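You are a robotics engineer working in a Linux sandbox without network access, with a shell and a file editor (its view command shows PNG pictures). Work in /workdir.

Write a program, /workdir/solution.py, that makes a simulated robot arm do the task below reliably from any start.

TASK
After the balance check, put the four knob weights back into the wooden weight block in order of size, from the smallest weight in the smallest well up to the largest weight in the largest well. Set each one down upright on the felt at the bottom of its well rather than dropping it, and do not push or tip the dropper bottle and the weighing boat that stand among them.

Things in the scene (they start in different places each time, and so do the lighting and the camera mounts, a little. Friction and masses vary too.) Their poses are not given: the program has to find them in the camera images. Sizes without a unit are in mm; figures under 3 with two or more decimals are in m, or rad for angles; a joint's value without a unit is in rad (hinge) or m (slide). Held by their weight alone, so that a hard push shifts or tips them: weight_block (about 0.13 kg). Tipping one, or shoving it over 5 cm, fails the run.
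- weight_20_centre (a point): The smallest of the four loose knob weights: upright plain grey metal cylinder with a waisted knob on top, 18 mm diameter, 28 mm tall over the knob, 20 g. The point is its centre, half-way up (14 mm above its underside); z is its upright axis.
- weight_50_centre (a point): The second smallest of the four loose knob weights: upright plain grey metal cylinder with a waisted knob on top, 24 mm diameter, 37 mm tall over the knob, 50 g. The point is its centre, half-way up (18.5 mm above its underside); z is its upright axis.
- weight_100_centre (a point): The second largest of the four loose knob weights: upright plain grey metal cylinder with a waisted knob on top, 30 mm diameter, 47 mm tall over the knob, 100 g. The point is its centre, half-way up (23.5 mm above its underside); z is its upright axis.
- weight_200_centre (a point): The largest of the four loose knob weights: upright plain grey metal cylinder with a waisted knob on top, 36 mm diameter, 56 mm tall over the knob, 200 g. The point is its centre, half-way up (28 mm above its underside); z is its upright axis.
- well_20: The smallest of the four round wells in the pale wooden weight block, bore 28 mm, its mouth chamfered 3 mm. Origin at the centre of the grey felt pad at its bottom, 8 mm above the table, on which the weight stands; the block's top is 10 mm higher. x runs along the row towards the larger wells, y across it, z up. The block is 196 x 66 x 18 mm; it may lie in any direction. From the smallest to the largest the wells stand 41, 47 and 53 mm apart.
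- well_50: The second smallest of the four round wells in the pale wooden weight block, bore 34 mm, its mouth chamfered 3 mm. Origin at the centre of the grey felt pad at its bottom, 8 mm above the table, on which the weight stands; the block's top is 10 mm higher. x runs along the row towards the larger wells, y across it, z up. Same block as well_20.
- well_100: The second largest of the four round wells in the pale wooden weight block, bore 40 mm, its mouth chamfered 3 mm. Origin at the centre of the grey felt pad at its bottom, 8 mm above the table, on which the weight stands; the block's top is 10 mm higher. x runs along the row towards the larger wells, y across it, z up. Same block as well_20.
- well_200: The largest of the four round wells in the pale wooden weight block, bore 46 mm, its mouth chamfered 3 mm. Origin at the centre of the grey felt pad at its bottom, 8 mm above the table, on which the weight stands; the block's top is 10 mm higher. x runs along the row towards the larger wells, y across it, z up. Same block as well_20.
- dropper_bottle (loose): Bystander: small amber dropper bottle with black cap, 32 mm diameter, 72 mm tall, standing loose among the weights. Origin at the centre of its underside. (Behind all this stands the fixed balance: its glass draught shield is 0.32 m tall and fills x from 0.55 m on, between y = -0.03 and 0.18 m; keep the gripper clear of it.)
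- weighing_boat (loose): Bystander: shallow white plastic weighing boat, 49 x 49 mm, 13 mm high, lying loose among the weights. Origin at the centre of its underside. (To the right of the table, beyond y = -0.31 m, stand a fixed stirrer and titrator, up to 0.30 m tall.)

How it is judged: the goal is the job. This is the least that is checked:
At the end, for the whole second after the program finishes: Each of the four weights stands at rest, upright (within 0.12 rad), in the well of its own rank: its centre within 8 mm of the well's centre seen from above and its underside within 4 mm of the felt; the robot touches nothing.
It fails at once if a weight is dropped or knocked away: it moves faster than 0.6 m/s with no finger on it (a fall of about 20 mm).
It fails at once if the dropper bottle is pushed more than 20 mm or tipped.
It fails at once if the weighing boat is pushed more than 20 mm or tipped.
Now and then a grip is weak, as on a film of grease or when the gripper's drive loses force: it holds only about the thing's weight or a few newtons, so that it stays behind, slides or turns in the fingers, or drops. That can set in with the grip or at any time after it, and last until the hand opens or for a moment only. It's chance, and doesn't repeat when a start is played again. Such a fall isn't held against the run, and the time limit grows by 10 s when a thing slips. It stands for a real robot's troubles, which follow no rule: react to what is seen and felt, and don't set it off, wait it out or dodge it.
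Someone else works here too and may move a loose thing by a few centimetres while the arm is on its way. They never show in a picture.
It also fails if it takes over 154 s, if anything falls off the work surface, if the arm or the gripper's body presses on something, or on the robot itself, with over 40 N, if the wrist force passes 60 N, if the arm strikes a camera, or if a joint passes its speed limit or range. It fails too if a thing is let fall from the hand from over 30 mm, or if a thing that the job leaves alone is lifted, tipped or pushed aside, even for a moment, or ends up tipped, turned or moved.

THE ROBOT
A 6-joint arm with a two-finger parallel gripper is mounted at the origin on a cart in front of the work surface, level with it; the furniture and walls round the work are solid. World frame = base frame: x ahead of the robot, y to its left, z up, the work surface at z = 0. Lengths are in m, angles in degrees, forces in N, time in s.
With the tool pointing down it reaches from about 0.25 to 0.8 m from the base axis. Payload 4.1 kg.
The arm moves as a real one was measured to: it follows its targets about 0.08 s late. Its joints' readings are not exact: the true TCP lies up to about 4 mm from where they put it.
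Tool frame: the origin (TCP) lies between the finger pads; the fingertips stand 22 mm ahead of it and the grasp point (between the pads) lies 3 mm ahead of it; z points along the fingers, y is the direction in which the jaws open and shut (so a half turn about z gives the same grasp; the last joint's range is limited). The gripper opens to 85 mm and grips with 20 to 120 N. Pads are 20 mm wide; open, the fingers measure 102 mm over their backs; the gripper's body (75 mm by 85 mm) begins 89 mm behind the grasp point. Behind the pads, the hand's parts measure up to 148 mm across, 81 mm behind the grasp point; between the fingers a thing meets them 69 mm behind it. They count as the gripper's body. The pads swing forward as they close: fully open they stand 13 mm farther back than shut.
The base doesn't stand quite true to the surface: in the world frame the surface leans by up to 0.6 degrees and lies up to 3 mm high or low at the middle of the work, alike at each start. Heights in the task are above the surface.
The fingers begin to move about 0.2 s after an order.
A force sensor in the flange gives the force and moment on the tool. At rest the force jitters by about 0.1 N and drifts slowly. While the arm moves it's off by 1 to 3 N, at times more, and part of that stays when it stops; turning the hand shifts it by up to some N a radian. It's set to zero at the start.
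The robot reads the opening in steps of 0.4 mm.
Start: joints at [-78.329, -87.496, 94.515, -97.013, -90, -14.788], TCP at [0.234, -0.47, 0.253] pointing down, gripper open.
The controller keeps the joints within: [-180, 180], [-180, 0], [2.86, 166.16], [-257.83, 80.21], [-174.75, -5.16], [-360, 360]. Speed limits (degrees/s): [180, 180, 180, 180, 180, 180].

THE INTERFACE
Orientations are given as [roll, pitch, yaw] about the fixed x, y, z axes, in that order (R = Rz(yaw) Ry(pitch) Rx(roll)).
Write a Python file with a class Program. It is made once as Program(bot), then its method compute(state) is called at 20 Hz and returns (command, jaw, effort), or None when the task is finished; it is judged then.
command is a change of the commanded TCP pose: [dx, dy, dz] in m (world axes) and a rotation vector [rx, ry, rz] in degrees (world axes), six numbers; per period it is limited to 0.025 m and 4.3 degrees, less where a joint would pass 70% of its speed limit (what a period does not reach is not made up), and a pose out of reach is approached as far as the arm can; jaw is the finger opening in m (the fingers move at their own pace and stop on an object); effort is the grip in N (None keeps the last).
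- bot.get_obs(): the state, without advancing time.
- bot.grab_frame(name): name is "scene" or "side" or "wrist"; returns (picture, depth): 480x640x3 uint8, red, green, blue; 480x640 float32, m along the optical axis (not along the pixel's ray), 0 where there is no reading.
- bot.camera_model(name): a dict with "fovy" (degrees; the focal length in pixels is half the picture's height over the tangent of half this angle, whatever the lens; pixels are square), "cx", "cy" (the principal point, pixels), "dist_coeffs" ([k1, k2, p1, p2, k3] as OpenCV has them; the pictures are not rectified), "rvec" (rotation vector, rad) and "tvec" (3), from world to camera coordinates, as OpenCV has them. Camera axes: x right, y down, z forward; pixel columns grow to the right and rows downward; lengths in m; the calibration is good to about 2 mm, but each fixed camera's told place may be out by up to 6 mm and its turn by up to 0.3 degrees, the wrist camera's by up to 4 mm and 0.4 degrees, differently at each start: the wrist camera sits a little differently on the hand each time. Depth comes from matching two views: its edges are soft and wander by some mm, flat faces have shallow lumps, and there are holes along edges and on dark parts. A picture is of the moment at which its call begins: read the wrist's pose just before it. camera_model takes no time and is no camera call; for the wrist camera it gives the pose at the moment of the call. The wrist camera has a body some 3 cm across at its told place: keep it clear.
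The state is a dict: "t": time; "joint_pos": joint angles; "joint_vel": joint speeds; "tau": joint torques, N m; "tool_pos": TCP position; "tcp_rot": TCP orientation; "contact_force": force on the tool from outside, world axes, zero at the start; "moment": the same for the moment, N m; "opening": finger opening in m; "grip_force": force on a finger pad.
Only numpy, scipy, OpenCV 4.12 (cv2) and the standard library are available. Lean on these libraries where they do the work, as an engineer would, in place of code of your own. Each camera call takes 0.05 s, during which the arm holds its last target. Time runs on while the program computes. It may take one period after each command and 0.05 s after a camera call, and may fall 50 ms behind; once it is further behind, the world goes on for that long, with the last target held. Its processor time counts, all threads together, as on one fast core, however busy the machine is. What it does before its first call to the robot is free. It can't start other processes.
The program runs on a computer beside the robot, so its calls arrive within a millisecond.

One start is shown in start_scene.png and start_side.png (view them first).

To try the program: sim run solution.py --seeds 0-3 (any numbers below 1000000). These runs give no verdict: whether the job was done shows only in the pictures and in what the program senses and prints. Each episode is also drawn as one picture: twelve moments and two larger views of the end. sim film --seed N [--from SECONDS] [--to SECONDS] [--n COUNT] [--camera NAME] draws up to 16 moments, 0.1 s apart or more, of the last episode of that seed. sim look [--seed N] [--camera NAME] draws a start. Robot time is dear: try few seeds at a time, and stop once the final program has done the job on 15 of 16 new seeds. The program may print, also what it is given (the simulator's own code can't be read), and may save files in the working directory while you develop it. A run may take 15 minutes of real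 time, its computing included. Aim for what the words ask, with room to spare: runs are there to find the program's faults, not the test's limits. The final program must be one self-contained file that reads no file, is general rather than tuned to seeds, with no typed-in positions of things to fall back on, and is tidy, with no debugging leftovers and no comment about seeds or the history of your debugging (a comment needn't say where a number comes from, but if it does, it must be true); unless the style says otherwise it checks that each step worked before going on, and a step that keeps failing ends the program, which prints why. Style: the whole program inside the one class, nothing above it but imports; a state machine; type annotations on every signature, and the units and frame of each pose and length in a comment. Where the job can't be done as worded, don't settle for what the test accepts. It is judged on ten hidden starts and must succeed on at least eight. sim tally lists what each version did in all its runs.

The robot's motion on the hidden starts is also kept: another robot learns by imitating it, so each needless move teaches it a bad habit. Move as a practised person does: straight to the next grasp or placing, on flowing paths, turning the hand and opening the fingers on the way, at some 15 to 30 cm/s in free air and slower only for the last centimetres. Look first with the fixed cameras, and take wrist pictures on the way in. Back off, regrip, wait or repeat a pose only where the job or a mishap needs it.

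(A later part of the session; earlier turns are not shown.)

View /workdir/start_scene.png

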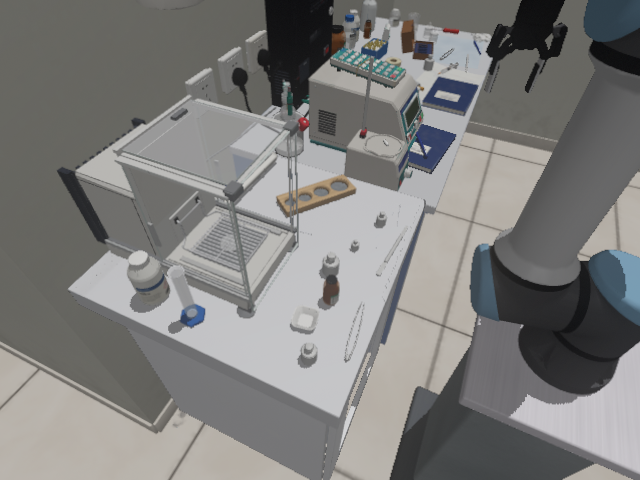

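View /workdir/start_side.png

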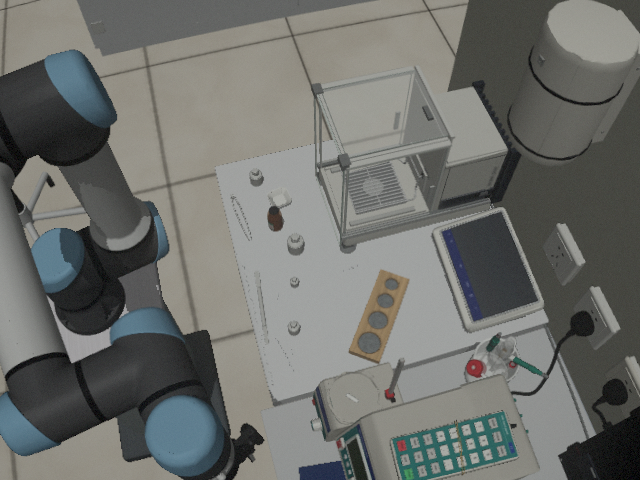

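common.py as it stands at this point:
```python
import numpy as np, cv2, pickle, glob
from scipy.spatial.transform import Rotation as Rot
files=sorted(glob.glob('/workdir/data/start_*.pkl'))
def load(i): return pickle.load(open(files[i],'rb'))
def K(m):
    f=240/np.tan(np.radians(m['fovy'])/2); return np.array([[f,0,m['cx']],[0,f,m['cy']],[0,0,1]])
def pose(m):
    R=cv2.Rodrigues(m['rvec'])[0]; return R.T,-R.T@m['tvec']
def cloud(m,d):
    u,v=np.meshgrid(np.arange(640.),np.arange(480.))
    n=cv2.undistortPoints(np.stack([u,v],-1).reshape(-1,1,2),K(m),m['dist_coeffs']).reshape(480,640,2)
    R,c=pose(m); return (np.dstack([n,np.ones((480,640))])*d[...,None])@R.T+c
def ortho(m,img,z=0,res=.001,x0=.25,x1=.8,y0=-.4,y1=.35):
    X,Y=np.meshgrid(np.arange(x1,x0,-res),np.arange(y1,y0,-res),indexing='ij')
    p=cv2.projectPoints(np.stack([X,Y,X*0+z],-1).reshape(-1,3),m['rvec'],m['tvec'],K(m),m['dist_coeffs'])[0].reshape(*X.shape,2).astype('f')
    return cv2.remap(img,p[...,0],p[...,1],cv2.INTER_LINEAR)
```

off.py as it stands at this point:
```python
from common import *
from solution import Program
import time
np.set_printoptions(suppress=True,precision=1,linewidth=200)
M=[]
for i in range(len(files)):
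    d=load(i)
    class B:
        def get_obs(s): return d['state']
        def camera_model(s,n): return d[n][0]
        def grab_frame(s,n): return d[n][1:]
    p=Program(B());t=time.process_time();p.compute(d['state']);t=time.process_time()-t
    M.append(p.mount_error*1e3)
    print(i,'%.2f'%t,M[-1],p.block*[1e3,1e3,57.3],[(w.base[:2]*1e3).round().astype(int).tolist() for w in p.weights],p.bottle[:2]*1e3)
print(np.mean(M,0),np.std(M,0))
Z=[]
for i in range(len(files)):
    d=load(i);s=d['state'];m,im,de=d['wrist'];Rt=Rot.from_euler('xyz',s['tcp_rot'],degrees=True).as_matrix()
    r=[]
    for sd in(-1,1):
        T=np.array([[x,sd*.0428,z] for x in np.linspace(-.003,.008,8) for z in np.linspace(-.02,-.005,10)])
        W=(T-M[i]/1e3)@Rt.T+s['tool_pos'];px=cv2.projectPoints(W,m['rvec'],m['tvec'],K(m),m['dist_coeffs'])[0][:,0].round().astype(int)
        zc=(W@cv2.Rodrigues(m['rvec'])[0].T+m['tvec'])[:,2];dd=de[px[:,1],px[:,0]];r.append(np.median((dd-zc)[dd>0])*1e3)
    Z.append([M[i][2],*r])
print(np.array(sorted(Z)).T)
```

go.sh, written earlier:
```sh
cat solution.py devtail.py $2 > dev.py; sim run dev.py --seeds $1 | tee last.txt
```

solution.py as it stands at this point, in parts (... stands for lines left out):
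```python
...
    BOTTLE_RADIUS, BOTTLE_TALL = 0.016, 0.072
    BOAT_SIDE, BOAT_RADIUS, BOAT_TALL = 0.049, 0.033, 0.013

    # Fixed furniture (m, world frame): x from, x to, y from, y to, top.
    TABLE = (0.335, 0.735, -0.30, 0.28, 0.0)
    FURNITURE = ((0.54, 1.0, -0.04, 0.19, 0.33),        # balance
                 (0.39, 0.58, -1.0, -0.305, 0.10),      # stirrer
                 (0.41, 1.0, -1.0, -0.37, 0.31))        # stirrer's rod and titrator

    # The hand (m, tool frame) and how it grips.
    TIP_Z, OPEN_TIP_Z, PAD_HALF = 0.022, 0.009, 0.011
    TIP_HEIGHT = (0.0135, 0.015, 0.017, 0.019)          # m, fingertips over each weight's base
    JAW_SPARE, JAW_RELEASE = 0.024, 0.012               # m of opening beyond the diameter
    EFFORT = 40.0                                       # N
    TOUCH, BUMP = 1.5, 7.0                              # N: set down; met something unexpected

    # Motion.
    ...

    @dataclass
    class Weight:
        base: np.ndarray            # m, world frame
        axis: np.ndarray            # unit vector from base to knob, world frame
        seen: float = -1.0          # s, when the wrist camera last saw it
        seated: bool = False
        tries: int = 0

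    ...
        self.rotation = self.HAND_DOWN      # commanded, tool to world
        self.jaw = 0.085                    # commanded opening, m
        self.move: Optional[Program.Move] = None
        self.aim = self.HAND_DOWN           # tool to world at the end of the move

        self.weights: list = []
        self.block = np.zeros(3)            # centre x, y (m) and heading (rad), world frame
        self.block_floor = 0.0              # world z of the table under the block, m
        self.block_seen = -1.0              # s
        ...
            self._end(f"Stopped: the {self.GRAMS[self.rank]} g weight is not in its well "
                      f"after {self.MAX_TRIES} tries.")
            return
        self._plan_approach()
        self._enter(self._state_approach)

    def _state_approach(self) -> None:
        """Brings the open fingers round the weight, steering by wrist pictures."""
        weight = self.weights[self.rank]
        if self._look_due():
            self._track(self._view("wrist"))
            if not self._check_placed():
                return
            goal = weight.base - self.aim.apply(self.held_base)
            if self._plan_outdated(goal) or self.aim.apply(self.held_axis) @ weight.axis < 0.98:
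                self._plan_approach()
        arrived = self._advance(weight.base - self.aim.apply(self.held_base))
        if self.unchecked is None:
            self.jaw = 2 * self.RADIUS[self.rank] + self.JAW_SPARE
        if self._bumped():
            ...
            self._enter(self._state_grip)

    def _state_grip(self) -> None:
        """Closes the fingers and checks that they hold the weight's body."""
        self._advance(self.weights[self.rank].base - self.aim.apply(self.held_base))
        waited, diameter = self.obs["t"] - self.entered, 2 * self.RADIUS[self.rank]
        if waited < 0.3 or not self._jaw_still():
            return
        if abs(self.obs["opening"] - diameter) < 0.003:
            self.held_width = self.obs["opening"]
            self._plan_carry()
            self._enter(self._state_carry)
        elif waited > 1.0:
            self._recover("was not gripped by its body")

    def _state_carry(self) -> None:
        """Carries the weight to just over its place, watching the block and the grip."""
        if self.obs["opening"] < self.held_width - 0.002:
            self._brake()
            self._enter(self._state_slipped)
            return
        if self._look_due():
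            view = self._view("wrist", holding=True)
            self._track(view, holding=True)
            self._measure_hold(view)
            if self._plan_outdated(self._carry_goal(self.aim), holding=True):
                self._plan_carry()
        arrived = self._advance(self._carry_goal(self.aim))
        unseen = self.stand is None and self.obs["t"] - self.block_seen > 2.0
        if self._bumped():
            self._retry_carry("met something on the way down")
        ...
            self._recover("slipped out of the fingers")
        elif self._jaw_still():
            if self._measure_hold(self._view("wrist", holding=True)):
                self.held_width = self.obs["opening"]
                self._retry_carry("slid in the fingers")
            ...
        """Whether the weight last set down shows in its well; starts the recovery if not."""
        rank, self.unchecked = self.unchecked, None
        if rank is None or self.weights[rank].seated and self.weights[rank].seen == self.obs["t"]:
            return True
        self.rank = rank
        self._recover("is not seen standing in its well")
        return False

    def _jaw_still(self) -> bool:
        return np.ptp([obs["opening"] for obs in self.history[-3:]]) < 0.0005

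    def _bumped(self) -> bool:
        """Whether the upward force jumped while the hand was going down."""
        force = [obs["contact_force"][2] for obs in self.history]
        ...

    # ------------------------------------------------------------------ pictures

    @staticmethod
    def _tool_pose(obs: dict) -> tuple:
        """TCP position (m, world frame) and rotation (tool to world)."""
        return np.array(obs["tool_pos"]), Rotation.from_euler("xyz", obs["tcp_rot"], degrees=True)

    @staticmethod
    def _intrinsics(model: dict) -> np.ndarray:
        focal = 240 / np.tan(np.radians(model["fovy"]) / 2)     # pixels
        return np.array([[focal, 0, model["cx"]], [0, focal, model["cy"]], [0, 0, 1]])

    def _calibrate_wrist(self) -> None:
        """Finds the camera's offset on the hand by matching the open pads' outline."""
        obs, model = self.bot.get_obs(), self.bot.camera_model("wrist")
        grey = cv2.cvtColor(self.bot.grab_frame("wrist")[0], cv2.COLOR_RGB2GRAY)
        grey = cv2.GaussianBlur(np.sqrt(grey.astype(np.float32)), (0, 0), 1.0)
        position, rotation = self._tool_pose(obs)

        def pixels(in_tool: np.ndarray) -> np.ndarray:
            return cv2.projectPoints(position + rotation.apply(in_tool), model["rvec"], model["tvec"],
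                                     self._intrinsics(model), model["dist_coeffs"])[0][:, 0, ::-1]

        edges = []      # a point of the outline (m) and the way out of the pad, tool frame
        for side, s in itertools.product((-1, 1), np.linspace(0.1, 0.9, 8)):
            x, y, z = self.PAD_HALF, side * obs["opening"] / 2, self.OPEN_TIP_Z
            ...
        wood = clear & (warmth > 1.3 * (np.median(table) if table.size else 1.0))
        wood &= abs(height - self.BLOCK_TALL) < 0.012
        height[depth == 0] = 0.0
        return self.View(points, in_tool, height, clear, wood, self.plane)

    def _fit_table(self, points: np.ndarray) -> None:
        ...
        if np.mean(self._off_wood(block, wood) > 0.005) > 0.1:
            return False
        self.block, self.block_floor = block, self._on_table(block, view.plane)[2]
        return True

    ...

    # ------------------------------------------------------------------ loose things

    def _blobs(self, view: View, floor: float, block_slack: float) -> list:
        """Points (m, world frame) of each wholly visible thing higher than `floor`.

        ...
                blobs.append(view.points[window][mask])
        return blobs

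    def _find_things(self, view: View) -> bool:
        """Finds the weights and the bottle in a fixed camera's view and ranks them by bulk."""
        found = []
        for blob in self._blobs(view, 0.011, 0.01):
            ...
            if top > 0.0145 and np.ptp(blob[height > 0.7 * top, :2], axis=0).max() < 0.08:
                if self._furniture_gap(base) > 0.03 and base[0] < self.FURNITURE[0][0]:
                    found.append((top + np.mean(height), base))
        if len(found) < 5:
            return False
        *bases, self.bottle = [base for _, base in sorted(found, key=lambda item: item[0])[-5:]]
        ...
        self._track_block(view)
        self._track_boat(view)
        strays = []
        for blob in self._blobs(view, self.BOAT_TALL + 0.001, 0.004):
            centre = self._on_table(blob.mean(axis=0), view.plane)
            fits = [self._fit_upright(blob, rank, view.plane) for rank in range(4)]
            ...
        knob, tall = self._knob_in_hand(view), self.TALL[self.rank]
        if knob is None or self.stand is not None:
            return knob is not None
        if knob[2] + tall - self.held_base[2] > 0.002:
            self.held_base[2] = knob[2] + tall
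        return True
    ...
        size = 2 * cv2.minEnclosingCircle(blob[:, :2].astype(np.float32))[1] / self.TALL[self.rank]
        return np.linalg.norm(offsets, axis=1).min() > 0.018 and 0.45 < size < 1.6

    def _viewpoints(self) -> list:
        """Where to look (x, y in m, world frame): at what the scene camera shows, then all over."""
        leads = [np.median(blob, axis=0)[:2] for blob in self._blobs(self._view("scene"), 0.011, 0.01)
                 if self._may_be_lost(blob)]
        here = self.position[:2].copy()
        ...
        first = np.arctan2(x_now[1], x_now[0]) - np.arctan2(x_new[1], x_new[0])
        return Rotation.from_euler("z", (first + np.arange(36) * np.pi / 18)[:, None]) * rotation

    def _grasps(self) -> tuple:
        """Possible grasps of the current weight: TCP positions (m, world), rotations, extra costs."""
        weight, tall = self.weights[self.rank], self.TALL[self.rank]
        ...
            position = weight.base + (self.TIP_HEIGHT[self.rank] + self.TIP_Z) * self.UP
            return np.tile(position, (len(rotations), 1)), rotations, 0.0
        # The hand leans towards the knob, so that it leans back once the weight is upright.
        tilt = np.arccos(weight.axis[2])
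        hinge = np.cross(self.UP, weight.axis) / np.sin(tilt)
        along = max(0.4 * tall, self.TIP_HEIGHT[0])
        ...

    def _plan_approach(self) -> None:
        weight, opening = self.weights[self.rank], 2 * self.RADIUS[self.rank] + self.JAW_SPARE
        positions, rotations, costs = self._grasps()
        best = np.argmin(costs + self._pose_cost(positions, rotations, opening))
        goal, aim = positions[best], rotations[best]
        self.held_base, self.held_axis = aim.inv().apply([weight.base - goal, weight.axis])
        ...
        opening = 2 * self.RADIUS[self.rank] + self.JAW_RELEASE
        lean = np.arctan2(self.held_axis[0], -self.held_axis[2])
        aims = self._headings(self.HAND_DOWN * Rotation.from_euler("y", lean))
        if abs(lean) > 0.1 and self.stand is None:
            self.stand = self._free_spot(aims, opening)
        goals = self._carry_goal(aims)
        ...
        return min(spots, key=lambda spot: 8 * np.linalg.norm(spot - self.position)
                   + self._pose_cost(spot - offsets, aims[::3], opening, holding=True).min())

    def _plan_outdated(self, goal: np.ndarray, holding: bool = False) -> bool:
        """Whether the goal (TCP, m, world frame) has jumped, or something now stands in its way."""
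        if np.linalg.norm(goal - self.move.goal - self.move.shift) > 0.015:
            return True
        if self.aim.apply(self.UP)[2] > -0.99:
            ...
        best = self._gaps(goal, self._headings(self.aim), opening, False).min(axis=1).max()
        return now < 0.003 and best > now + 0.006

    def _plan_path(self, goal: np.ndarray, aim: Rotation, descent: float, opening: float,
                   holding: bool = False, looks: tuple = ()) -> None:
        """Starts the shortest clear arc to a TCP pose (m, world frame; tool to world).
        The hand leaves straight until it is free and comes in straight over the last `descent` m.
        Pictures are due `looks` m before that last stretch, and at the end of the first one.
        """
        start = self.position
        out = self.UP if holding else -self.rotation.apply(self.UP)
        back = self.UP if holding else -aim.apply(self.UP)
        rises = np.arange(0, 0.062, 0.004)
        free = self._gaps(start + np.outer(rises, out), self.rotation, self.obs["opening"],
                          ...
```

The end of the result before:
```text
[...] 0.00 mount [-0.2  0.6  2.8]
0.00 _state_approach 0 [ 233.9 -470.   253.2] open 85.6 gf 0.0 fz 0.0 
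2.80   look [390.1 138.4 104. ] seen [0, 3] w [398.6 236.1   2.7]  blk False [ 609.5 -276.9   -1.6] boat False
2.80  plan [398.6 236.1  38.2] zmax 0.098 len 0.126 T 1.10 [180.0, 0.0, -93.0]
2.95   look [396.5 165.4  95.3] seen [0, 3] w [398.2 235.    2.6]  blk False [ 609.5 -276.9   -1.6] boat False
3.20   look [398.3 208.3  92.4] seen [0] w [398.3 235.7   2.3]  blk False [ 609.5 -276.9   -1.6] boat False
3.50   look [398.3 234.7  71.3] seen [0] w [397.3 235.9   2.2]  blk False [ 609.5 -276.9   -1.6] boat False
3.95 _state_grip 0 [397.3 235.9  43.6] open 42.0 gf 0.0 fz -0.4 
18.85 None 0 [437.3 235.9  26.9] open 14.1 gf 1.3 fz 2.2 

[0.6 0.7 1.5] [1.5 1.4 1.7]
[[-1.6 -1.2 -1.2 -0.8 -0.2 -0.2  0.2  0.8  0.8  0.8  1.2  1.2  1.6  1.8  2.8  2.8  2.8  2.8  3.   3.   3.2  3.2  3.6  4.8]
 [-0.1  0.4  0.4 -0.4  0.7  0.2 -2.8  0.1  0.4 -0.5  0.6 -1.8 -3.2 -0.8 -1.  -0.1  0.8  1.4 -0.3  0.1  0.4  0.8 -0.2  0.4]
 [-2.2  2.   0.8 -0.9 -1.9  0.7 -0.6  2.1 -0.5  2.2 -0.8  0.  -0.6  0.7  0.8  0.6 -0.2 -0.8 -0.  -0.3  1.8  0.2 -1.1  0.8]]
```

```bash
cd /workdir; cat > c.py <<'E'
from common import *
from solution import Program
import sys
np.set_printoptions(suppress=True,precision=1,linewidth=200)
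L,F=pickle.load(open('data/run_%s.pkl'%sys.argv[1],'rb'))
class B:
    i=0
    def get_obs(s): return F[s.i][3]
    def camera_model(s,n): return F[s.i][4]
    def grab_frame(s,n): s.i+=1;return F[s.i-1][5]
p=Program(B());p.compute(L[0][1]);p.bot.i=1;v=p._view('scene')
for b in p._blobs(v,.011,.01): print(len(b),b.mean(0)*1e3,np.ptp(b,axis=0)*1e3)
h=cv2.applyColorMap(np.clip((v.height+.005)/.07*255,0,255).astype('u1'),cv2.COLORMAP_TURBO);h[~v.clear]//=3
cv2.imwrite('o.png',cv2.resize(h[120:420,150:480],None,fx=3,fy=3,interpolation=0))
E
python3 c.py 069546
```

View /workdir/o.png

```text
146 [ 413.6 -165.6   22.3] [29.9 33.  32.6]
46 [440.  -75.6  12.8] [15.2 22.6  9. ]
12 [479.  -50.1  23.7] [16.9 31.9 31.2]
358 [460.7   6.8  39. ] [44.6 53.3 60.3]
409 [433.9  82.1  32.7] [47.8 54.4 49.2]
14 [478.  114.5  10.8] [9.7 6.8 1.6]
165 [413.8 217.6  22. ] [21.9 28.4 24.2]
```

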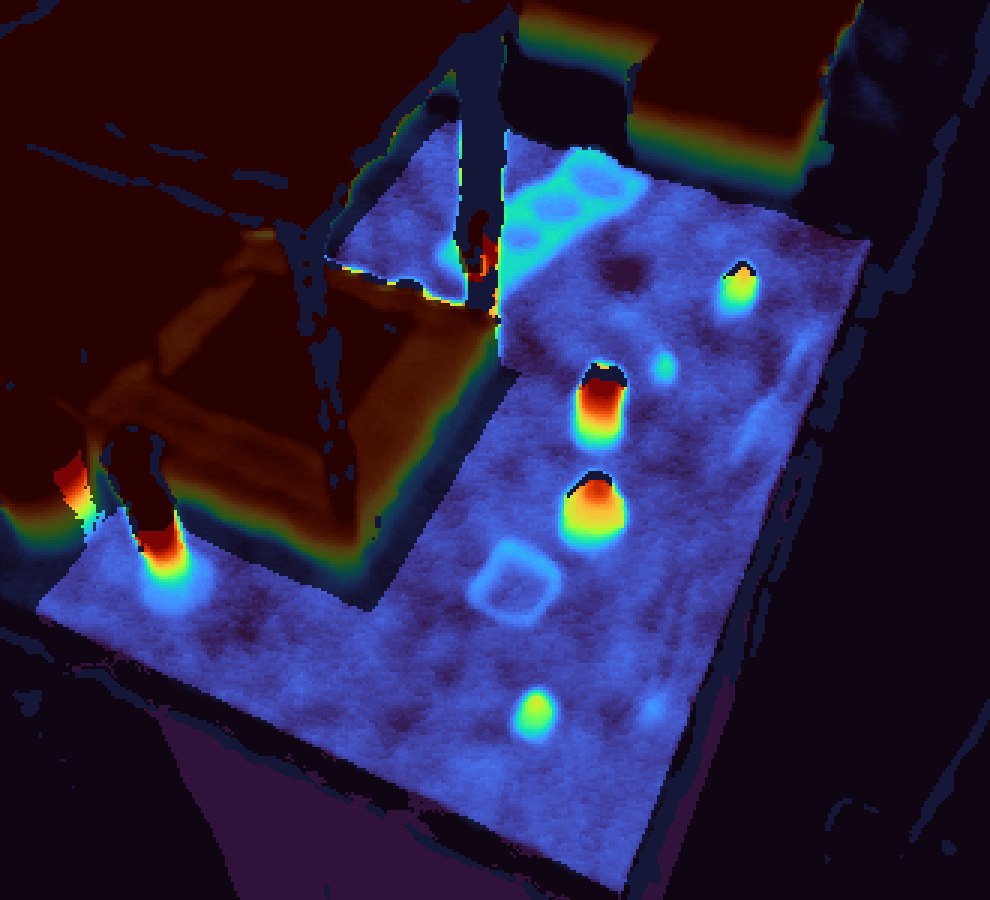

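```bash
cd /workdir; cat > ed.py <<'E'
def rep(*pairs):
    s=open('/workdir/solution.py').read()
    for a,b in pairs:
        if isinstance(a,tuple):
            assert s.count(a[0])==1,a
            i=s.index(a[0]);j=s.index(a[1],i);s=s[:i]+b+s[j:]
        else:
            assert s.count(a)==1,(s.count(a),a);s=s.replace(a,b)
    open('/workdir/solution.py','w').write(s)
E
python3 - <<'E'
from ed import rep
rep(('0.022, 0.009, 0.011','0.022, 0.0075, 0.011'),
('0.024, 0.012               #','0.028, 0.012               #'),
('''    EFFORT = 40.0                                       # N
''','''    EFFORT = 30.0                                       # N
    FINGER_GIVE = 0.0001                                # m of opening per N of grip
'''),
(('        if self._look_due():\n            self._track(self._view("wrist"))','            goal = weight.base'),
'''        if self._look_due():
            view = self._view("wrist")
            self._track(view)
            if not self._check_placed():
                return
            if weight.seen < self.obs["t"] and self._is_bare(view, weight.base):
                if not self._glimpse(view):
                    self._glimpse(self._view("scene"))
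'''),
(('        """Closes the fingers and checks','    def _state_carry'),
'''        """Closes the fingers and checks that they hold the weight's body firmly."""
        self._advance(self.weights[self.rank].base - self.aim.apply(self.held_base))
        if self.obs["t"] - self.entered < 0.4 or not self._jaw_still():
            return
        if abs(self._width() - 2 * self.RADIUS[self.rank]) > 0.003:
            self._recover("was not gripped by its body")
        elif self.obs["grip_force"] < self.EFFORT / 3:
            self._recover("is gripped too weakly")
        else:
            self.held_width = self._width()
            self._plan_carry()
            self._enter(self._state_carry)

'''),
('if self.obs["opening"] < self.held_width - 0.002:','if self._width() < self.held_width - 0.0025:'),
('self.held_width = self.obs["opening"]','self.held_width = self._width()'),
('    def _jaw_still(','''    def _width(self) -> float:
        """Width (m) of what the fingers hold."""
        return self.obs["opening"] + self.FINGER_GIVE * self.obs["grip_force"]

    def _jaw_still('''),
('''            return
        self._plan_approach()
        self._enter(self._state_approach)
''','''        elif self._between_fingers():
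            self.jaw = 0.0
            self._enter(self._state_grip)
        else:
            self._plan_approach()
            self._enter(self._state_approach)
'''),
('    def _bumped(','''    def _between_fingers(self) -> bool:
        """Whether the current weight already is where the planned grasp wants it."""
        weight = self.weights[self.rank]
        offset = self.position + self.rotation.apply(self.held_base) - weight.base
        return np.linalg.norm(offset) < 0.003 and self.rotation.apply(self.held_axis) @ weight.axis > 0.99

    def _bumped('''),
(('    def _blobs(','    def _find_things'),'''    def _blobs(self, view: View, whole: bool = True) -> list:
        """Points (m, world frame) of each thing that stands out, if `whole` only of those in full view."""
        floor, slack = (self.BOAT_TALL + 0.001, 0.004) if view.close_up else (0.011, 0.01)   # m
        raised = view.height > floor
        raised[raised] = ((view.height[raised] > self.BLOCK_TALL + slack)
                          | (self._block_distances(view.points[raised], self.block)[0] > 2 * slack))
        cut = raised & ~view.clear
        cut[[0, -1]] = cut[:, [0, -1]] = True
        labels, _ = ndimage.label(raised if whole else raised & ~cut)
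        solid = cv2.erode((labels > 0).astype(np.uint8), np.ones((3, 3))) > 0
        blobs = []
        for label, window in enumerate(ndimage.find_objects(labels), 1):
            mask = labels[window] == label
            if solid[window][mask].any() and not cut[window][mask].any():
                blobs.append(view.points[window][mask])
        return blobs

    def _outline(self, blob: np.ndarray, plane: np.ndarray) -> tuple:
        """A blob's height (m) and the point of the table under its top (m, world frame)."""
        height = blob[:, 2] - self._on_table(blob[0], plane)[2]
        top = np.percentile(height, 97)
        return top, self._on_table(np.median(blob[height > 0.7 * top], axis=0), plane)

'''),
(('        """Finds the weights and the bottle in a fixed','        if len(found) < 5'),'''        """Finds the weights and the bottle in a fixed camera's view and ranks them by height."""
        found = [self._outline(blob, view.plane) for blob in self._blobs(view)]
        found = [(top, base) for top, base in found
                 if top > self.BOAT_TALL + 0.002 and base[0] < self.FURNITURE[0][0] - 0.02]
'''),
('self._blobs(view, self.BOAT_TALL + 0.001, 0.004)','self._blobs(view)'),
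('self._blobs(self._view("scene"), 0.011, 0.01)','self._blobs(self._view("scene"))'),
('''m, world frame

    @dataclass
    class Move''','''m, world frame
        close_up: bool              # taken by the wrist camera

    @dataclass
    class Move'''),
('wood, self.plane)','wood, self.plane, camera == "wrist")'),
('    def _viewpoints(','''    @staticmethod
    def _is_bare(view: View, spot: np.ndarray) -> bool:
        """Whether a view shows empty table at a spot (m, world frame)."""
        near = view.clear & (np.linalg.norm(view.points[..., :2] - spot[:2], axis=2) < 0.006)
        return near.sum() > 20 and view.height[near].max() < 0.005

    def _glimpse(self, view: View) -> bool:
        """Roughly finds the current weight near its old place, even if it is partly hidden."""
        weight = self.weights[self.rank]
        for blob in self._blobs(view, whole=False):
            top, base = self._outline(blob, view.plane)
            if (-0.012 < top - self.TALL[self.rank] < 0.004 and self._may_be_lost(blob)
                    and np.linalg.norm(base - weight.base) < 0.07 and weight.axis[2] == 1):
                weight.base = np.r_[base[:2], base[2] if view.close_up else weight.base[2]]
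                return True
        return False

    def _viewpoints('''),
(('        if knob[2] + tall - self.held_base[2]','        return True'),'''        slide = knob[2] - (self.held_base + tall * self.held_axis)[2]
        if slide > 0.002:
            self.held_base = self.held_base - slide * self.held_axis
'''),
(('    def _grasps(','        tilt = np.arccos'),'''    def _upright_grasps(self) -> tuple:
        """Grasps of the standing weight: TCP positions (m, world frame), rotations, extra costs.

        The leaning ones reach a weight that stands close to something tall.
        """
        leans = np.array([0.0, -0.2, 0.2, -0.5, 0.5])
        rotations = Rotation.concatenate(
            [self._headings(self.HAND_DOWN * Rotation.from_euler("y", lean)) for lean in leans])
        leans = np.repeat(abs(leans), len(rotations) // len(leans))
        tips = self.weights[self.rank].base + np.outer(
            self.TIP_HEIGHT[self.rank] + 0.001 * (leans > 0), self.UP)
        return tips - rotations.apply(self.TIP_Z * self.UP), rotations, 40 * leans

    def _toppled_grasps(self) -> tuple:
        """Grasps of the toppled weight: TCP positions (m, world frame), rotations, extra costs.

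        The hand leans towards the knob, and leans the other way once the weight is upright.
        """
        weight, tall = self.weights[self.rank], self.TALL[self.rank]
'''),
('        positions, rotations, costs = self._grasps()\n','''        grasps = self._upright_grasps if weight.axis[2] == 1 else self._toppled_grasps
        positions, rotations, costs = grasps()
'''),
('if abs(lean) > 0.1 and','if abs(lean) > 0.21 and'),
(('        if np.linalg.norm(goal - self.move.goal - self.move.shift) > 0.015:','    def _plan_path'),
'''        jumped = np.linalg.norm(goal - self.move.goal - self.move.shift) > 0.015
        gap = self._gaps(goal, self.aim, self.goal_opening, False).min()
        return jumped or gap < min(0.004, self.goal_gap - 0.004)

'''),
('def _plan_outdated(self, goal: np.ndarray, holding: bool = False)','def _plan_outdated(self, goal: np.ndarray)'),
('self._plan_outdated(self._carry_goal(self.aim), holding=True)','self._plan_outdated(self._carry_goal(self.aim))'),
('''        start = self.position
''','''        start = self.position
        self.goal_opening, self.goal_gap = opening, self._gaps(goal, aim, opening, False).min()
'''),
('''at the end of the move
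''','''at the end of the move
        self.goal_opening = 0.085           # m, the opening planned for the end of the move
        self.goal_gap = 0.0                 # m, the hand's planned clearance there
'''))
from common import *
d=load(0);a,b=d['side'][2],d['side2'][2];print('frame diff',np.std(cv2.blur(a-b,(7,7))[280:340,310:345]))
E
python3 off.py | head -24 | cut -c1-140; bash go.sh 0-3; for i in $(grep -oP 'id \K\d+' last.txt|head -3); do cat data/log_$i.txt; done
```

```text
frame diff 0.016433645
0 0.36 [ 1.8 -0.4  0.8] [ 586.5 -207.8  276.6] [[454, 156], [413, 226], [420, -74], [433, 65]] [462.1   8.9]
1 0.34 [ 1.8  3.4 -0.8] [ 587.1 -200.6  251.4] [[440, -73], [413, 217], [414, -167], [432, 81]] [462.8   8.2]
2 0.23 [ 2.2  0.  -1.8] [ 581.3 -203.5  302.8] [[430, 77], [453, 155], [415, 228], [401, -160]] [427.8 -57. ]
3 0.30 [-0.2  0.6  0.8] [ 573.  -210.9  119.8] [[408, 215], [463, 7], [416, -168], [432, 76]] [460.4 143.5]
4 0.37 [-3.2 -0.4 -2.2] [ 596.2 -199.2   13.1] [[456, 155], [470, 4], [409, 213], [415, -164]] [434.9  86.9]
5 0.31 [-1.2  0.6 -3.2] [ 600.8 -206.1  299.4] [[433, 76], [436, -64], [471, 12], [461, 149]] [ 405.2 -170.4]
6 0.34 [-0.2 -0.6  3.8] [ 590.5 -208.7   44.3] [[425, 221], [430, 84], [440, -73], [458, -1]] [ 412.1 -167.8]
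7 0.31 [-0.2  1.6  0.8] [ 587.5 -196.2  350.9] [[469, 6], [392, -171], [426, 72], [426, -74]] [406.8 230.1]
8 0.27 [ 0.4  2.  -0.8] [ 578.8 -204.3  194.3] [[400, -179], [422, 217], [433, 69], [455, 151]] [461.4   9.6]
9 0.30 [-0.6 -1.  -0.2] [ 596.7 -203.3  190.3] [[457, 8], [425, 83], [447, 150], [414, 231]] [ 407.2 -155.2]
10 0.37 [ 1.8  3.2 -3.2] [ 601.6 -204.   323.6] [[428, -58], [403, -173], [457, 162], [412, 216]] [456.3  15.5]
11 0.30 [ 2.8 -0.6 -3. ] [ 573.2 -204.9  280.7] [[463, 1], [431, 67], [438, -74], [398, -169]] [459.2 152.1]
12 0.31 [-1.8  1.   1.6] [ 571.2 -194.9  334.9] [[464, 10], [426, 68], [410, 215], [435, -57]] [460.1 157.9]
13 0.32 [-0.2 -1.4  0.8] [ 594.5 -200.2    4.8] [[461, 156], [424, 69], [402, 228], [427, -64]] [ 403.3 -158.7]
14 0.28 [ 1.2 -0.2 -0.8] [ 599.1 -209.9  219.9] [[415, 224], [436, 84], [433, -52], [455, 157]] [ 407.7 -170.2]
15 0.32 [1.  4.  2.2] [ 589.1 -200.6  286.3] [[415, 209], [427, -61], [453, 156], [459, -4]] [430.   84.7]
16 0.31 [3.8 1.  1.2] [ 592.3 -211.2   35.3] [[440, -78], [469, -4], [418, 208], [430, 79]] [454.3 159.9]
17 0.31 [-1.   1.   1.6] [ 595.5 -218.1   42.4] [[471, 6], [418, -165], [467, 139], [413, 218]] [428.3  87.6]
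18 0.28 [1.8 0.2 1.4] [ 578.4 -198.7  300.4] [[459, 136], [469, 0], [429, -70], [410, -184]] [420.1 220.2]
19 0.28 [ 0.4  2.8 -1.2] [ 584.9 -197.3  291.6] [[424, -73], [428, 76], [407, 223], [406, -170]] [450.3 160.2]
20 0.25 [-0.2  0.6  0.8] [ 579.7 -212.4   98.6] [[434, -73], [459, 142], [404, -174], [427, 59]] [409.7 209. ]
21 0.21 [-1.2  0.4 -0.2] [ 589.3 -206.4  302.2] [[416, 225], [443, 63], [435, -66], [468, 150]] [458.6  -1.1]
22 0.27 [ 0.8  0.  -2.2] [ 577.4 -210.9  144.9] [[454, -7], [421, -70], [406, 230], [426, 76]] [ 399.6 -164.5]
23 0.34 [0.6 0.2 1.6] [ 590.1 -203.5  311.3] [[422, 72], [462, 7], [424, -63], [411, 226]] [455.9 152.8]
seed 0: stopped at 27.24 s: the program stopped with an error, or used up its computing time (27.24 s, 0.09 s of it while the program computed)
  peaks (forces smoothed over 0.04 s; joint_speed as a share of its limit): {'wrist_N': 26.46, 'joint_speed': 0.33}
  printed:
    Traceback (most recent call last):
      File "/workdir/dev.py", line 1043, in compute
        if r is None: pickle.dump((s.L,s.F),open('/workdir/data/run_%s.pkl'%s.id,'wb'))
                      ~~~~~~~~~~~^^^^^^^^^^^^^^^^^^^^^^^^^^^^^^^^^^^^^^^^^^^^^^^^^^^^^^
    OSError: [Errno 27] File too large
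    id 898187
    Done: each weight was seen standing in its well.
seed 1: stopped at 6.94 s: the arm or the gripper's body pressed on something with over 40 N (gripper body/arm wrist3 on analytical_balance_c7) (6.94 s, 0.12 s of it while the program computed)
  peaks (forces smoothed over 0.04 s; joint_speed as a share of its limit): {'wrist_N': 51.6, 'joint_speed': 0.32}
  printed:
    id 069546
seed 2: stopped at 26.94 s: the program stopped with an error, or used up its computing time (26.94 s, 0.09 s of it while the program computed)
  peaks (forces smoothed over 0.04 s; joint_speed as a share of its limit): {'wrist_N': 7.6, 'joint_speed': 0.33}; upsets: ['weight_20 was moved 19 mm at 2.1 s']
  printed:
    Traceback (most recent call last):
      File "/workdir/dev.py", line 1043, in compute
        if r is None: pickle.dump((s.L,s.F),open('/workdir/data/run_%s.pkl'%s.id,'wb'))
                      ~~~~~~~~~~~^^^^^^^^^^^^^^^^^^^^^^^^^^^^^^^^^^^^^^^^^^^^^^^^^^^^^^
    OSError: [Errno 27] File too large
    id 414644
    Done: each weight was seen standing in its well.
seed 3: stopped at 26.32 s: the program stopped with an error, or used up its computing time (26.32 s, 0.12 s of it while the program computed)
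  peaks (forces smoothed over 0.04 s; joint_speed as a share of its limit): {'wrist_N': 6.81, 'joint_speed': 0.41}; upsets: ['weight_20 was moved 25 mm at 2.2 s']
  printed:
    Traceback (most recent call last):
      File "/workdir/dev.py", line 1043, in compute
        if r is None: pickle.dump((s.L,s.F),open('/workdir/data/run_%s.pkl'%s.id,'wb'))
                      ~~~~~~~~~~~^^^^^^^^^^^^^^^^^^^^^^^^^^^^^^^^^^^^^^^^^^^^^^^^^^^^^^
    OSError: [Errno 27] File too large
    id 720704
    Done: each weight was seen standing in its well.
seed 0 drawn, picture: /workdir/pics/film_34_0.png
seed 1 drawn, picture: /workdir/pics/film_34_1.png
seed 2 drawn, picture: /workdir/pics/film_34_2.png
seed 3 drawn, picture: /workdir/pics/film_34_3.png
4 run
0.00  plan [453.8 156.2  40. ] zmax 0.253 len 0.720 T 3.38 [-180.0, 0.0, -94.0]
0.00 mount [ 1.8 -0.4  0.8]
0.00 _state_approach 0 [ 233.9 -470.   253.2] open 85.6 gf 0.0 fz 0.0 
2.69   look [428.2  82.7 107.5] seen [0, 3] w [462.3 153.4   5.6]  blk False [ 579.  -133.6    6. ] boat False
2.94   look [449.1 123.6  91.2] seen [0, 3] w [462.5 154.1   5.3]  blk False [ 579.  -133.6    6. ] boat False
3.24   look [461.4 151.4  71.5] seen [0, 3] w [462.7 153.4   4.9]  blk False [ 579.  -133.6    6. ] boat False
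3.64 _state_grip 0 [462.7 153.4  47.7] open 45.8 gf 0.0 fz -0.9 
4.19  plan [ 579.  -133.6   43. ] zmax 0.123 len 0.436 T 2.38 [180.0, 0.0, -94.0]
4.19 _state_carry 0 [462.9 153.4  40.6] open 14.9 gf 31.4 fz 3.1 
4.49   look [462.4 153.3  54. ] seen [3] w [462.7 153.4   4.9]  blk False [ 579.  -133.6    6. ] boat False
4.49   hold True [ 0.  -0.  35.5] knob [0.7 0.  7.8] exp [ 0.  -0.   7.5]
5.64   look [520.3 -80.3 120.3] seen [2] w [462.7 153.4   4.9]  blk True [ 585.2 -135.    12.3] boat True
5.64   hold True [ 0.  -0.  35.5] knob [0.5 0.  7.8] exp [ 0.  -0.   7.5]
5.94   look [ 568.5 -122.   107.6] seen [2] w [462.7 153.4   4.9]  blk True [ 584.8 -135.4   12. ] boat True
5.94   hold True [ 0.  -0.  35.5] knob [0.1 0.  7.8] exp [ 0.  -0.   7.5]
6.24   look [ 584.1 -134.9   79.9] seen [2] w [462.7 153.4   4.9]  blk True [ 584.2 -135.6   11.7] boat True
6.24   hold True [ 0.  -0.  35.5] knob [0.4 0.  7.8] exp [ 0.  -0.   7.5]
6.79 _state_seat 0 [ 584.1 -135.5   50.5] open 14.9 gf 31.1 fz -0.2 
7.09 _state_release 0 [ 584.2 -135.6   47.2] open 14.9 gf 31.3 fz 2.3 SEATDZ 0.0
7.39  plan [413.2 225.9  42.1] zmax 0.101 len 0.492 T 2.64 [180.0, 0.0, -94.0]
7.39 _state_approach 1 [ 584.2 -135.6   47.2] open 28.3 gf 0.0 fz 0.5 
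7.74   look [ 583.7 -135.2   67.1] seen [0, 2] w [413.2 225.9   5.1]  blk True [ 588.5 -176.4   11.4] boat True
7.74 PLACED 0 [0.2 0.7 0.3]
9.09   look [409.3 137.6 101. ] seen [1, 3] w [422.  222.9   5.8]  blk False [ 588.5 -176.4   11.4] boat True
9.34   look [414.6 187.4  97.1] seen [1] w [422.3 223.7   5.5]  blk False [ 588.5 -176.4   11.4] boat True
9.59   look [421.  218.6  84.5] seen [1] w [421.7 223.2   5.3]  blk False [ 588.5 -176.4   11.4] boat True
10.09 _state_grip 1 [421.7 223.2  49.7] open 52.0 gf 0.0 fz 0.8 
10.64  plan [ 588.5 -176.4   49.9] zmax 0.129 len 0.546 T 2.77 [180.0, 0.0, -94.0]
10.64 _state_carry 1 [421.9 223.2  42.6] open 21.4 gf 31.2 fz 4.2 
10.94   look [421.4 223.   55.9] seen [] w [421.7 223.2   5.3]  blk False [ 588.5 -176.4   11.4] boat True
10.94   hold True [ 0. -0. 37.] knob [0.9 0.  0.1] exp [0. 0. 0.]
12.49   look [ 533.9 -118.3  124. ] seen [0, 2] w [421.7 223.2   5.3]  blk True [ 589.4 -175.9   12. ] boat True
12.49   hold True [ 0. -0. 37.] knob [ 1.1  0.  -0. ] exp [0. 0. 0.]
12.79   look [ 574.2 -161.1  107.2] seen [2] w [421.7 223.2   5.3]  blk True [ 589.1 -176.3   11.7] boat True
12.79   hold True [ 0. -0. 37.] knob [1.2 0.  0.1] exp [0. 0. 0.]
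13.09   look [ 588.6 -175.8   80.3] seen [] w [421.7 223.2   5.3]  blk True [ 588.4 -176.5   11.5] boat True
13.09   hold True [ 0. -0. 37.] knob [1.2 0.  0.1] exp [0. 0. 0.]
13.64 _state_seat 1 [ 588.3 -176.5   51.5] open 21.4 gf 30.8 fz -0.8 
13.94 _state_release 1 [ 588.4 -176.5   48.5] open 21.4 gf 31.2 fz 4.7 SEATDZ 0.0
14.24  plan [429.5 -77.9  41. ] zmax 0.109 len 0.283 T 1.90 [180.0, 0.0, -94.0]
14.24 _state_approach 2 [ 588.4 -176.5   48.5] open 34.8 gf 0.0 fz 1.2 
14.59   look [ 588.2 -176.4   70.1] seen [0, 1] w [429.5 -77.9   2. ]  blk True [ 593.6 -223.3   11.2] boat True
14.59 PLACED 1 [-0.5  0.7  0.4]
15.19   look [ 494.4 -118.2  109.2] seen [0, 1] w [429.5 -77.9   2. ]  blk True [ 594.  -222.4   11.9] boat True
15.39   look [459.8 -96.8 107.4] seen [0, 1] w [429.5 -77.9   2. ]  blk True [ 593.7 -222.2   12.1] boat True
15.64   look [432.2 -79.5  90.7] seen [2] w [429.4 -78.5   2.9]  blk True [ 593.8 -222.1   12.2] boat True
16.24 _state_grip 2 [429.4 -78.5  47.2] open 58.1 gf 0.0 fz 1.1 
16.79  plan [ 593.8 -222.1   52.7] zmax 0.102 len 0.286 T 1.87 [180.0, 0.0, -94.0]
16.79 _state_carry 2 [429.6 -78.6  42.2] open 27.9 gf 30.9 fz 4.5 
17.09   look [429.2 -78.4  55.4] seen [] w [429.4 -78.5   2.9]  blk False [ 593.8 -222.1   12.2] boat True
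17.09   hold True [ 0. -0. 39.] knob [ 1.8  0.  -6.8] exp [ 0.  0. -8.]
17.74   look [ 527.  -163.7   99.6] seen [1] w [429.4 -78.5   2.9]  blk True [ 594.  -223.1   11.7] boat True
17.74   hold True [ 0. -0. 39.] knob [ 2.   0.  -6.8] exp [ 0.  0. -8.]
18.04   look [ 573.1 -204.8   99.4] seen [0] w [429.4 -78.5   2.9]  blk True [ 594.1 -223.2   11.4] boat True
18.04   hold True [ 0. -0. 39.] knob [ 1.9  0.  -6.8] exp [ 0.  0. -8.]
18.34   look [ 593.3 -222.6   81.5] seen [] w [429.4 -78.5   2.9]  blk True [ 593.5 -223.5   11.3] boat True
18.34   hold True [ 0. -0. 39.] knob [ 1.8  0.  -6.9] exp [ 0.  0. -8.]
18.89 _state_seat 2 [ 593.4 -223.5   53.1] open 27.9 gf 30.4 fz 0.0 
19.19 _state_release 2 [ 593.6 -223.6   50.5] open 27.9 gf 31.0 fz 6.7 SEATDZ 0.2
19.49  plan [442.9  61.5  45.1] zmax 0.120 len 0.452 T 2.55 [180.0, 0.0, -94.0]
19.49 _state_approach 3 [ 593.5 -223.5   50.5] open 40.9 gf 0.0 fz 0.8 
19.94   look [ 592.9 -223.1   87.8] seen [1, 2] w [442.9  61.5   4.1]  blk True [ 599.2 -276.2   10.9] boat True
19.94 PLACED 2 [-0.5 -0.2  0.4]
21.04   look [435.1 -19.5 119.7] seen [0, 3] w [443.   60.8   4.6]  blk True [ 597.9 -275.    11.4] boat True
21.24   look [434.9  21.4 116.8] seen [3] w [442.6  60.4   4.4]  blk False [ 597.9 -275.    11.4] boat True
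21.49   look [441.7  57.  101.1] seen [3] w [442.6  60.1   4.1]  blk False [ 597.9 -275.    11.4] boat True
22.14 _state_grip 3 [442.6  60.2  50.2] open 64.2 gf 0.0 fz 0.9 
22.69  plan [ 597.9 -275.    53.9] zmax 0.173 len 0.527 T 2.69 [180.0, 0.0, -124.0]
22.69 _state_carry 3 [442.9  60.1  45.3] open 34.4 gf 30.0 fz 5.1 
22.99   look [442.2  60.2  58.6] seen [] w [442.6  60.1   4.1]  blk False [ 597.9 -275.    11.4] boat True
22.99   hold True [ 0. -0. 41.] knob [  2.    0.  -14.3] exp [  0.   0. -15.]
24.44   look [ 548.1 -215.3  142.1] seen [0] w [442.6  60.1   4.1]  blk True [ 599.9 -276.3   11.8] boat True
24.44   hold True [ 0. -0. 41.] knob [  2.3   0.  -14.2] exp [  0.   0. -15.]
24.79   look [ 590.5 -266.1  110.1] seen [] w [442.6  60.1   4.1]  blk True [ 599.7 -277.    11.2] boat True
24.79   hold True [ 0. -0. 41.] knob [  2.3   0.  -14.2] exp [  0.   0. -15.]
25.09   look [ 599.3 -276.6   81. ] seen [] w [442.6  60.1   4.1]  blk True [ 599.3 -276.2   11. ] boat True
25.09   hold True [ 0. -0. 41.] knob [  2.2   0.  -14.2] exp [  0.   0. -15.]
25.59 _state_seat 3 [ 599.1 -276.2   55.4] open 34.4 gf 30.1 fz -0.1 
25.89 _state_release 3 [ 599.3 -276.3   52.1] open 34.4 gf 30.7 fz 7.1 SEATDZ 0.1
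26.19  plan [ 599.3 -276.3  122.1] zmax 0.122 len 0.070 T 0.99 [-180.0, 0.0, -124.0]
26.19 _state_withdraw 3 [ 599.3 -276.2   52.1] open 47.0 gf 0.0 fz 2.2 
27.19   look [ 599.3 -276.3  120.3] seen [3] w [ 599.3 -275.8   11.2]  blk True [ 600.1 -275.9   11.3] boat True
27.19 PLACED 3 [-0.7  0.1 -0.1]
27.19 None 3 [ 599.3 -276.3  120.3] open 48.1 gf 0.0 fz 1.7 
0.00  plan [439.6 -72.9  33. ] zmax 0.253 len 0.518 T 2.66 [-180.0, 0.0, -94.0]
0.00 mount [ 1.8  3.4 -1. ]
0.00 _state_approach 0 [ 233.9 -470.   253.2] open 85.6 gf 0.0 fz 0.0 
2.02   look [ 409.3 -131.8  107.9] seen [2] w [439.6 -72.9  -2.5]  blk True [ 610.9 -125.5   13.1] boat True
2.27   look [428.1 -95.2  85.8] seen [0, 2] w [440.  -76.3   3.3]  blk True [ 611.  -125.3   12.9] boat True
2.52   look [438.3 -78.6  70.9] seen [0, 2] w [440.9 -75.5   3.2]  blk False [ 611.  -125.3   12.9] boat True
2.97 _state_grip 0 [440.9 -75.5  45.1] open 45.8 gf 0.0 fz 0.6 
3.52  plan [ 611.  -125.3   49.9] zmax 0.099 len 0.248 T 1.73 [180.0, 0.0, -94.0]
3.52 _state_carry 0 [441.1 -75.6  38.9] open 14.9 gf 31.3 fz 4.2 
3.82   look [440.8 -75.4  52.2] seen [2] w [440.9 -75.5   3.2]  blk False [ 611.  -125.3   12.9] boat True
3.82   hold True [ 0.  -0.  35.5] knob [0.7 0.  7.5] exp [ 0.  -0.   7.5]
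4.32   look [524.1 -99.9  94.7] seen [2] w [440.9 -75.5   3.2]  blk True [ 611.3 -125.6   12.5] boat True
4.32   hold True [ 0.  -0.  35.5] knob [0.5 0.  7.6] exp [ 0.  -0.   7.5]
4.62   look [ 583.8 -117.6   97.6] seen [] w [440.9 -75.5   3.2]  blk True [ 611.4 -125.6   12.3] boat True
4.62   hold True [ 0.  -0.  35.5] knob [0.7 0.  7.5] exp [ 0.  -0.   7.5]
4.92   look [ 610.4 -125.4   80. ] seen [] w [440.9 -75.5   3.2]  blk True [ 611.1 -126.4   12.2] boat True
4.92   hold True [ 0.  -0.  35.5] knob [0.9 0.  7.7] exp [ 0.  -0.   7.5]
5.47 _state_seat 0 [ 611.1 -126.4   50.9] open 14.9 gf 31.0 fz -0.1 
5.77 _state_release 0 [ 611.2 -126.4   47.9] open 14.9 gf 31.5 fz 6.2 SEATDZ 0.2
6.07  plan [413.7 217.9  36.5] zmax 0.098 len 0.488 T 2.63 [180.0, 0.0, -94.0]
6.07 _state_approach 1 [ 611.1 -126.4   47.9] open 28.3 gf 0.0 fz 0.2 
0.00  plan [431.6  79.7  29.7] zmax 0.253 len 0.647 T 3.12 [180.0, 0.0, -94.0]
0.00 mount [ 2.2  0.  -1.8]
0.00 _state_approach 0 [ 233.9 -470.   253.2] open 85.6 gf 0.0 fz 0.0 
2.44   look [407.2  11.  100.1] seen [] w [431.6  79.7  -5.8]  blk False [ 540.1 -141.     8.5] boat True
2.44  plan [449.1  67.5  29.7] zmax 0.093 len 0.103 T 1.10 [-180.0, 0.0, -92.0]
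2.84   look [432.5  54.6  83.6] seen [] w [449.1  67.5  -5.8]  blk False [ 540.1 -141.     8.5] boat True
3.14   look [448.5  66.9  62.8] seen [0] w [452.1  64.8   3.6]  blk False [ 540.1 -141.     8.5] boat True
3.54 _state_grip 0 [451.9  64.9  46.5] open 45.8 gf 0.0 fz 0.6 
4.09  plan [ 540.1 -141.    45.5] zmax 0.139 len 0.351 T 2.08 [180.0, 0.0, -92.0]
4.09 _state_carry 0 [452.3  64.7  39.3] open 14.9 gf 31.1 fz 4.6 
4.39   look [451.8  64.6  52.7] seen [] w [452.1  64.8   3.6]  blk False [ 540.1 -141.     8.5] boat True
4.39   hold True [ 0.  -0.  35.5] knob [0.6 0.  7.3] exp [ 0.  -0.   7.5]
5.24   look [498.  -99.2 138.2] seen [3] w [452.1  64.8   3.6]  blk True [ 535.9 -146.1   10.7] boat True
5.24   hold True [ 0.  -0.  35.5] knob [0.7 0.  7.2] exp [ 0.  -0.   7.5]
5.54   look [ 530.  -139.5  113.3] seen [3] w [452.1  64.8   3.6]  blk True [ 536.1 -146.7   10.9] boat True
5.54   hold True [ 0.  -0.  35.5] knob [0.6 0.  7.5] exp [ 0.  -0.   7.5]
5.84   look [ 535.8 -146.4   79.2] seen [3] w [452.1  64.8   3.6]  blk True [ 535.9 -146.8   10.8] boat True
5.84   hold True [ 0.  -0.  35.5] knob [0.6 0.  7.3] exp [ 0.  -0.   7.5]
6.39 _state_seat 0 [ 535.9 -146.8   49.6] open 14.9 gf 30.8 fz -0.6 
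6.69 _state_release 0 [ 535.9 -146.8   46.3] open 14.9 gf 31.1 fz 2.5 SEATDZ 0.0
6.99  plan [452.7 156.1  32.1] zmax 0.116 len 0.434 T 2.39 [180.0, 0.0, -92.0]
6.99 _state_approach 1 [ 535.9 -146.8   46.3] open 28.3 gf 0.0 fz 0.6 
7.29   look [ 535.7 -146.7   59.9] seen [0, 3] w [452.7 156.1  -4.9]  blk True [ 558.4 -181.1   10.8] boat True
7.29 PLACED 0 [-0.2  0.4  0.1]
8.44   look [426.4  75.7 101.6] seen [1] w [458.2 148.5   4.6]  blk False [ 558.4 -181.1   10.8] boat True
8.69   look [443.  119.6  97.1] seen [1] w [457.9 148.1   4.6]  blk False [ 558.4 -181.1   10.8] boat True
8.94   look [455.9 144.6  83.2] seen [1] w [458.1 148.9   4.5]  blk False [ 558.4 -181.1   10.8] boat True
9.44 _state_grip 1 [458.1 148.9  48.7] open 52.0 gf 0.0 fz 0.6 
9.99  plan [ 558.4 -181.1   49.3] zmax 0.142 len 0.472 T 2.53 [180.0, 0.0, -92.0]
9.99 _state_carry 1 [458.3 148.9  41.7] open 21.4 gf 31.1 fz 4.8 
10.29   look [457.8 148.6  54.9] seen [] w [458.1 148.9   4.5]  blk False [ 558.4 -181.1   10.8] boat True
10.29   hold True [ 0. -0. 37.] knob [ 1.   0.  -0.3] exp [0. 0. 0.]
11.59   look [ 514.  -133.8  140.2] seen [0, 3] w [458.1 148.9   4.5]  blk True [ 558.6 -181.    10.7] boat True
11.59   hold True [ 0. -0. 37.] knob [ 1.2  0.  -0.4] exp [0. 0. 0.]
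11.89   look [ 550.2 -173.   112.9] seen [3] w [458.1 148.9   4.5]  blk True [ 558.3 -181.1   10.8] boat True
11.89   hold True [ 0. -0. 37.] knob [ 1.2  0.  -0.3] exp [0. 0. 0.]
12.19   look [ 558.  -180.8   80. ] seen [] w [458.1 148.9   4.5]  blk True [ 558.3 -181.3   10.8] boat True
12.19   hold True [ 0. -0. 37.] knob [ 1.2  0.  -0.1] exp [0. 0. 0.]
12.74 _state_seat 1 [ 558.3 -181.3   50.9] open 21.4 gf 30.7 fz 0.0 
13.04 _state_release 1 [ 558.3 -181.3   47.8] open 21.4 gf 31.0 fz 5.0 SEATDZ 0.0
13.34  plan [414.3 226.8  34.5] zmax 0.125 len 0.556 T 2.85 [180.0, 0.0, -92.0]
13.34 _state_approach 2 [ 558.3 -181.3   47.8] open 34.8 gf 0.0 fz 0.9 
13.69   look [ 558.1 -181.2   69.5] seen [1] w [414.3 226.8  -4.5]  blk True [ 584.1 -220.8   10.8] boat True
13.69 PLACED 1 [-0.   0.3  0.1]
15.24   look [403.9 149.6 107.8] seen [2] w [419.3 220.1   5. ]  blk False [ 584.1 -220.8   10.8] boat True
15.44   look [410.  185.8 104.4] seen [2] w [418.5 219.9   4.9]  blk False [ 584.1 -220.8   10.8] boat True
15.69   look [417.6 216.2  92. ] seen [2] w [417.7 220.8   4.8]  blk False [ 584.1 -220.8   10.8] boat True
16.24 _state_grip 2 [417.7 220.7  51. ] open 58.1 gf 0.0 fz 0.3 
16.79  plan [ 584.1 -220.8   51.3] zmax 0.144 len 0.585 T 2.94 [180.0, 0.0, -92.0]
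16.79 _state_carry 2 [418.  220.8  44.1] open 27.9 gf 30.6 fz 5.5 
17.09   look [417.5 220.5  57.1] seen [] w [417.7 220.8   4.8]  blk False [ 584.1 -220.8   10.8] boat True
17.09   hold True [ 0. -0. 39.] knob [ 1.5  0.  -7.7] exp [-0.  0. -8.]
18.79   look [ 537.5 -166.6  140.7] seen [1, 3] w [417.7 220.8   4.8]  blk True [ 584.2 -220.8   10.7] boat True
18.79   hold True [ 0. -0. 39.] knob [ 1.8  0.  -7.5] exp [-0.  0. -8.]
19.14   look [ 577.7 -214.   108.3] seen [3] w [417.7 220.8   4.8]  blk True [ 584.1 -220.8   10.8] boat True
19.14   hold True [ 0. -0. 39.] knob [ 1.7  0.  -7.7] exp [-0.  0. -8.]
19.44   look [ 583.9 -220.7   78.1] seen [] w [417.7 220.8   4.8]  blk True [ 584.1 -221.    10.7] boat True
19.44   hold True [ 0. -0. 39.] knob [ 1.7  0.  -7.5] exp [-0.  0. -8.]
19.94 _state_seat 2 [ 584.  -221.    53.1] open 27.9 gf 30.1 fz -0.3 
20.24 _state_release 2 [ 584.1 -221.    49.8] open 27.9 gf 30.5 fz 5.8 SEATDZ 0.1
20.54  plan [ 402.2 -165.4   42.8] zmax 0.118 len 0.301 T 1.99 [180.0, 0.0, -92.0]
20.54 _state_approach 3 [ 584.1 -221.    49.8] open 40.9 gf 0.0 fz 0.7 
20.94   look [ 583.9 -221.    81. ] seen [2] w [ 402.2 -165.4    1.8]  blk True [ 613.1 -265.5   10.7] boat True
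20.94 PLACED 2 [-0.6  0.3  0.1]
21.54   look [ 475.1 -187.8  118.2] seen [1, 2] w [ 402.2 -165.4    1.8]  blk True [ 612.6 -265.2   10.6] boat True
21.74   look [ 435.6 -175.8  116. ] seen [0, 1, 2] w [ 402.2 -165.4    1.8]  blk True [ 612.2 -265.3   10.5] boat True
21.99   look [ 404.6 -166.2   97.5] seen [0, 1, 3] w [ 403.1 -167.     1.6]  blk True [ 612.5 -265.    10.5] boat True
22.59 _state_grip 3 [ 403.1 -167.    49.1] open 64.2 gf 0.0 fz 1.0 
23.14  plan [ 612.5 -265.    53. ] zmax 0.124 len 0.321 T 1.98 [180.0, 0.0, -92.0]
23.14 _state_carry 3 [ 403.4 -167.2   42.9] open 34.4 gf 29.5 fz 7.1 
23.44   look [ 403.  -166.7   56. ] seen [0] w [ 403.1 -167.     1.6]  blk False [ 612.5 -265.    10.5] boat True
23.44   hold True [ 0. -0. 41.] knob [  2.3   0.  -14.5] exp [ -0.   0. -15.]
24.19   look [ 544.3 -233.1  120.9] seen [0] w [ 403.1 -167.     1.6]  blk True [ 613.1 -265.1   10.7] boat True
24.19   hold True [ 0. -0. 41.] knob [  2.2   0.  -14.5] exp [ -0.   0. -15.]
24.49   look [ 599.2 -258.7  114.6] seen [] w [ 403.1 -167.     1.6]  blk True [ 612.7 -265.1   10.8] boat True
24.49   hold True [ 0. -0. 41.] knob [  2.5   0.  -14.5] exp [ -0.   0. -15.]
24.79   look [ 612.3 -264.9   83.8] seen [] w [ 403.1 -167.     1.6]  blk True [ 612.5 -265.1   10.7] boat True
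24.79   hold True [ 0. -0. 41.] knob [  2.2   0.  -14.4] exp [ -0.   0. -15.]
25.34 _state_seat 3 [ 612.4 -265.    54.7] open 34.4 gf 30.1 fz -0.5 
25.59 _state_release 3 [ 612.5 -265.1   52.1] open 34.4 gf 30.5 fz 6.6 SEATDZ 0.4
25.89  plan [ 612.5 -265.1  122.1] zmax 0.122 len 0.070 T 0.99 [-180.0, 0.0, -92.0]
25.89 _state_withdraw 3 [ 612.5 -265.1   52.1] open 47.0 gf 0.0 fz 2.8 
26.89   look [ 612.6 -265.1  120.3] seen [3] w [ 611.9 -265.6   10.8]  blk True [ 612.9 -265.    10.8] boat True
26.89 PLACED 3 [-1.  -0.6 -0. ]
26.89 None 3 [ 612.6 -265.1  120.3] open 48.1 gf 0.0 fz 2.4
```

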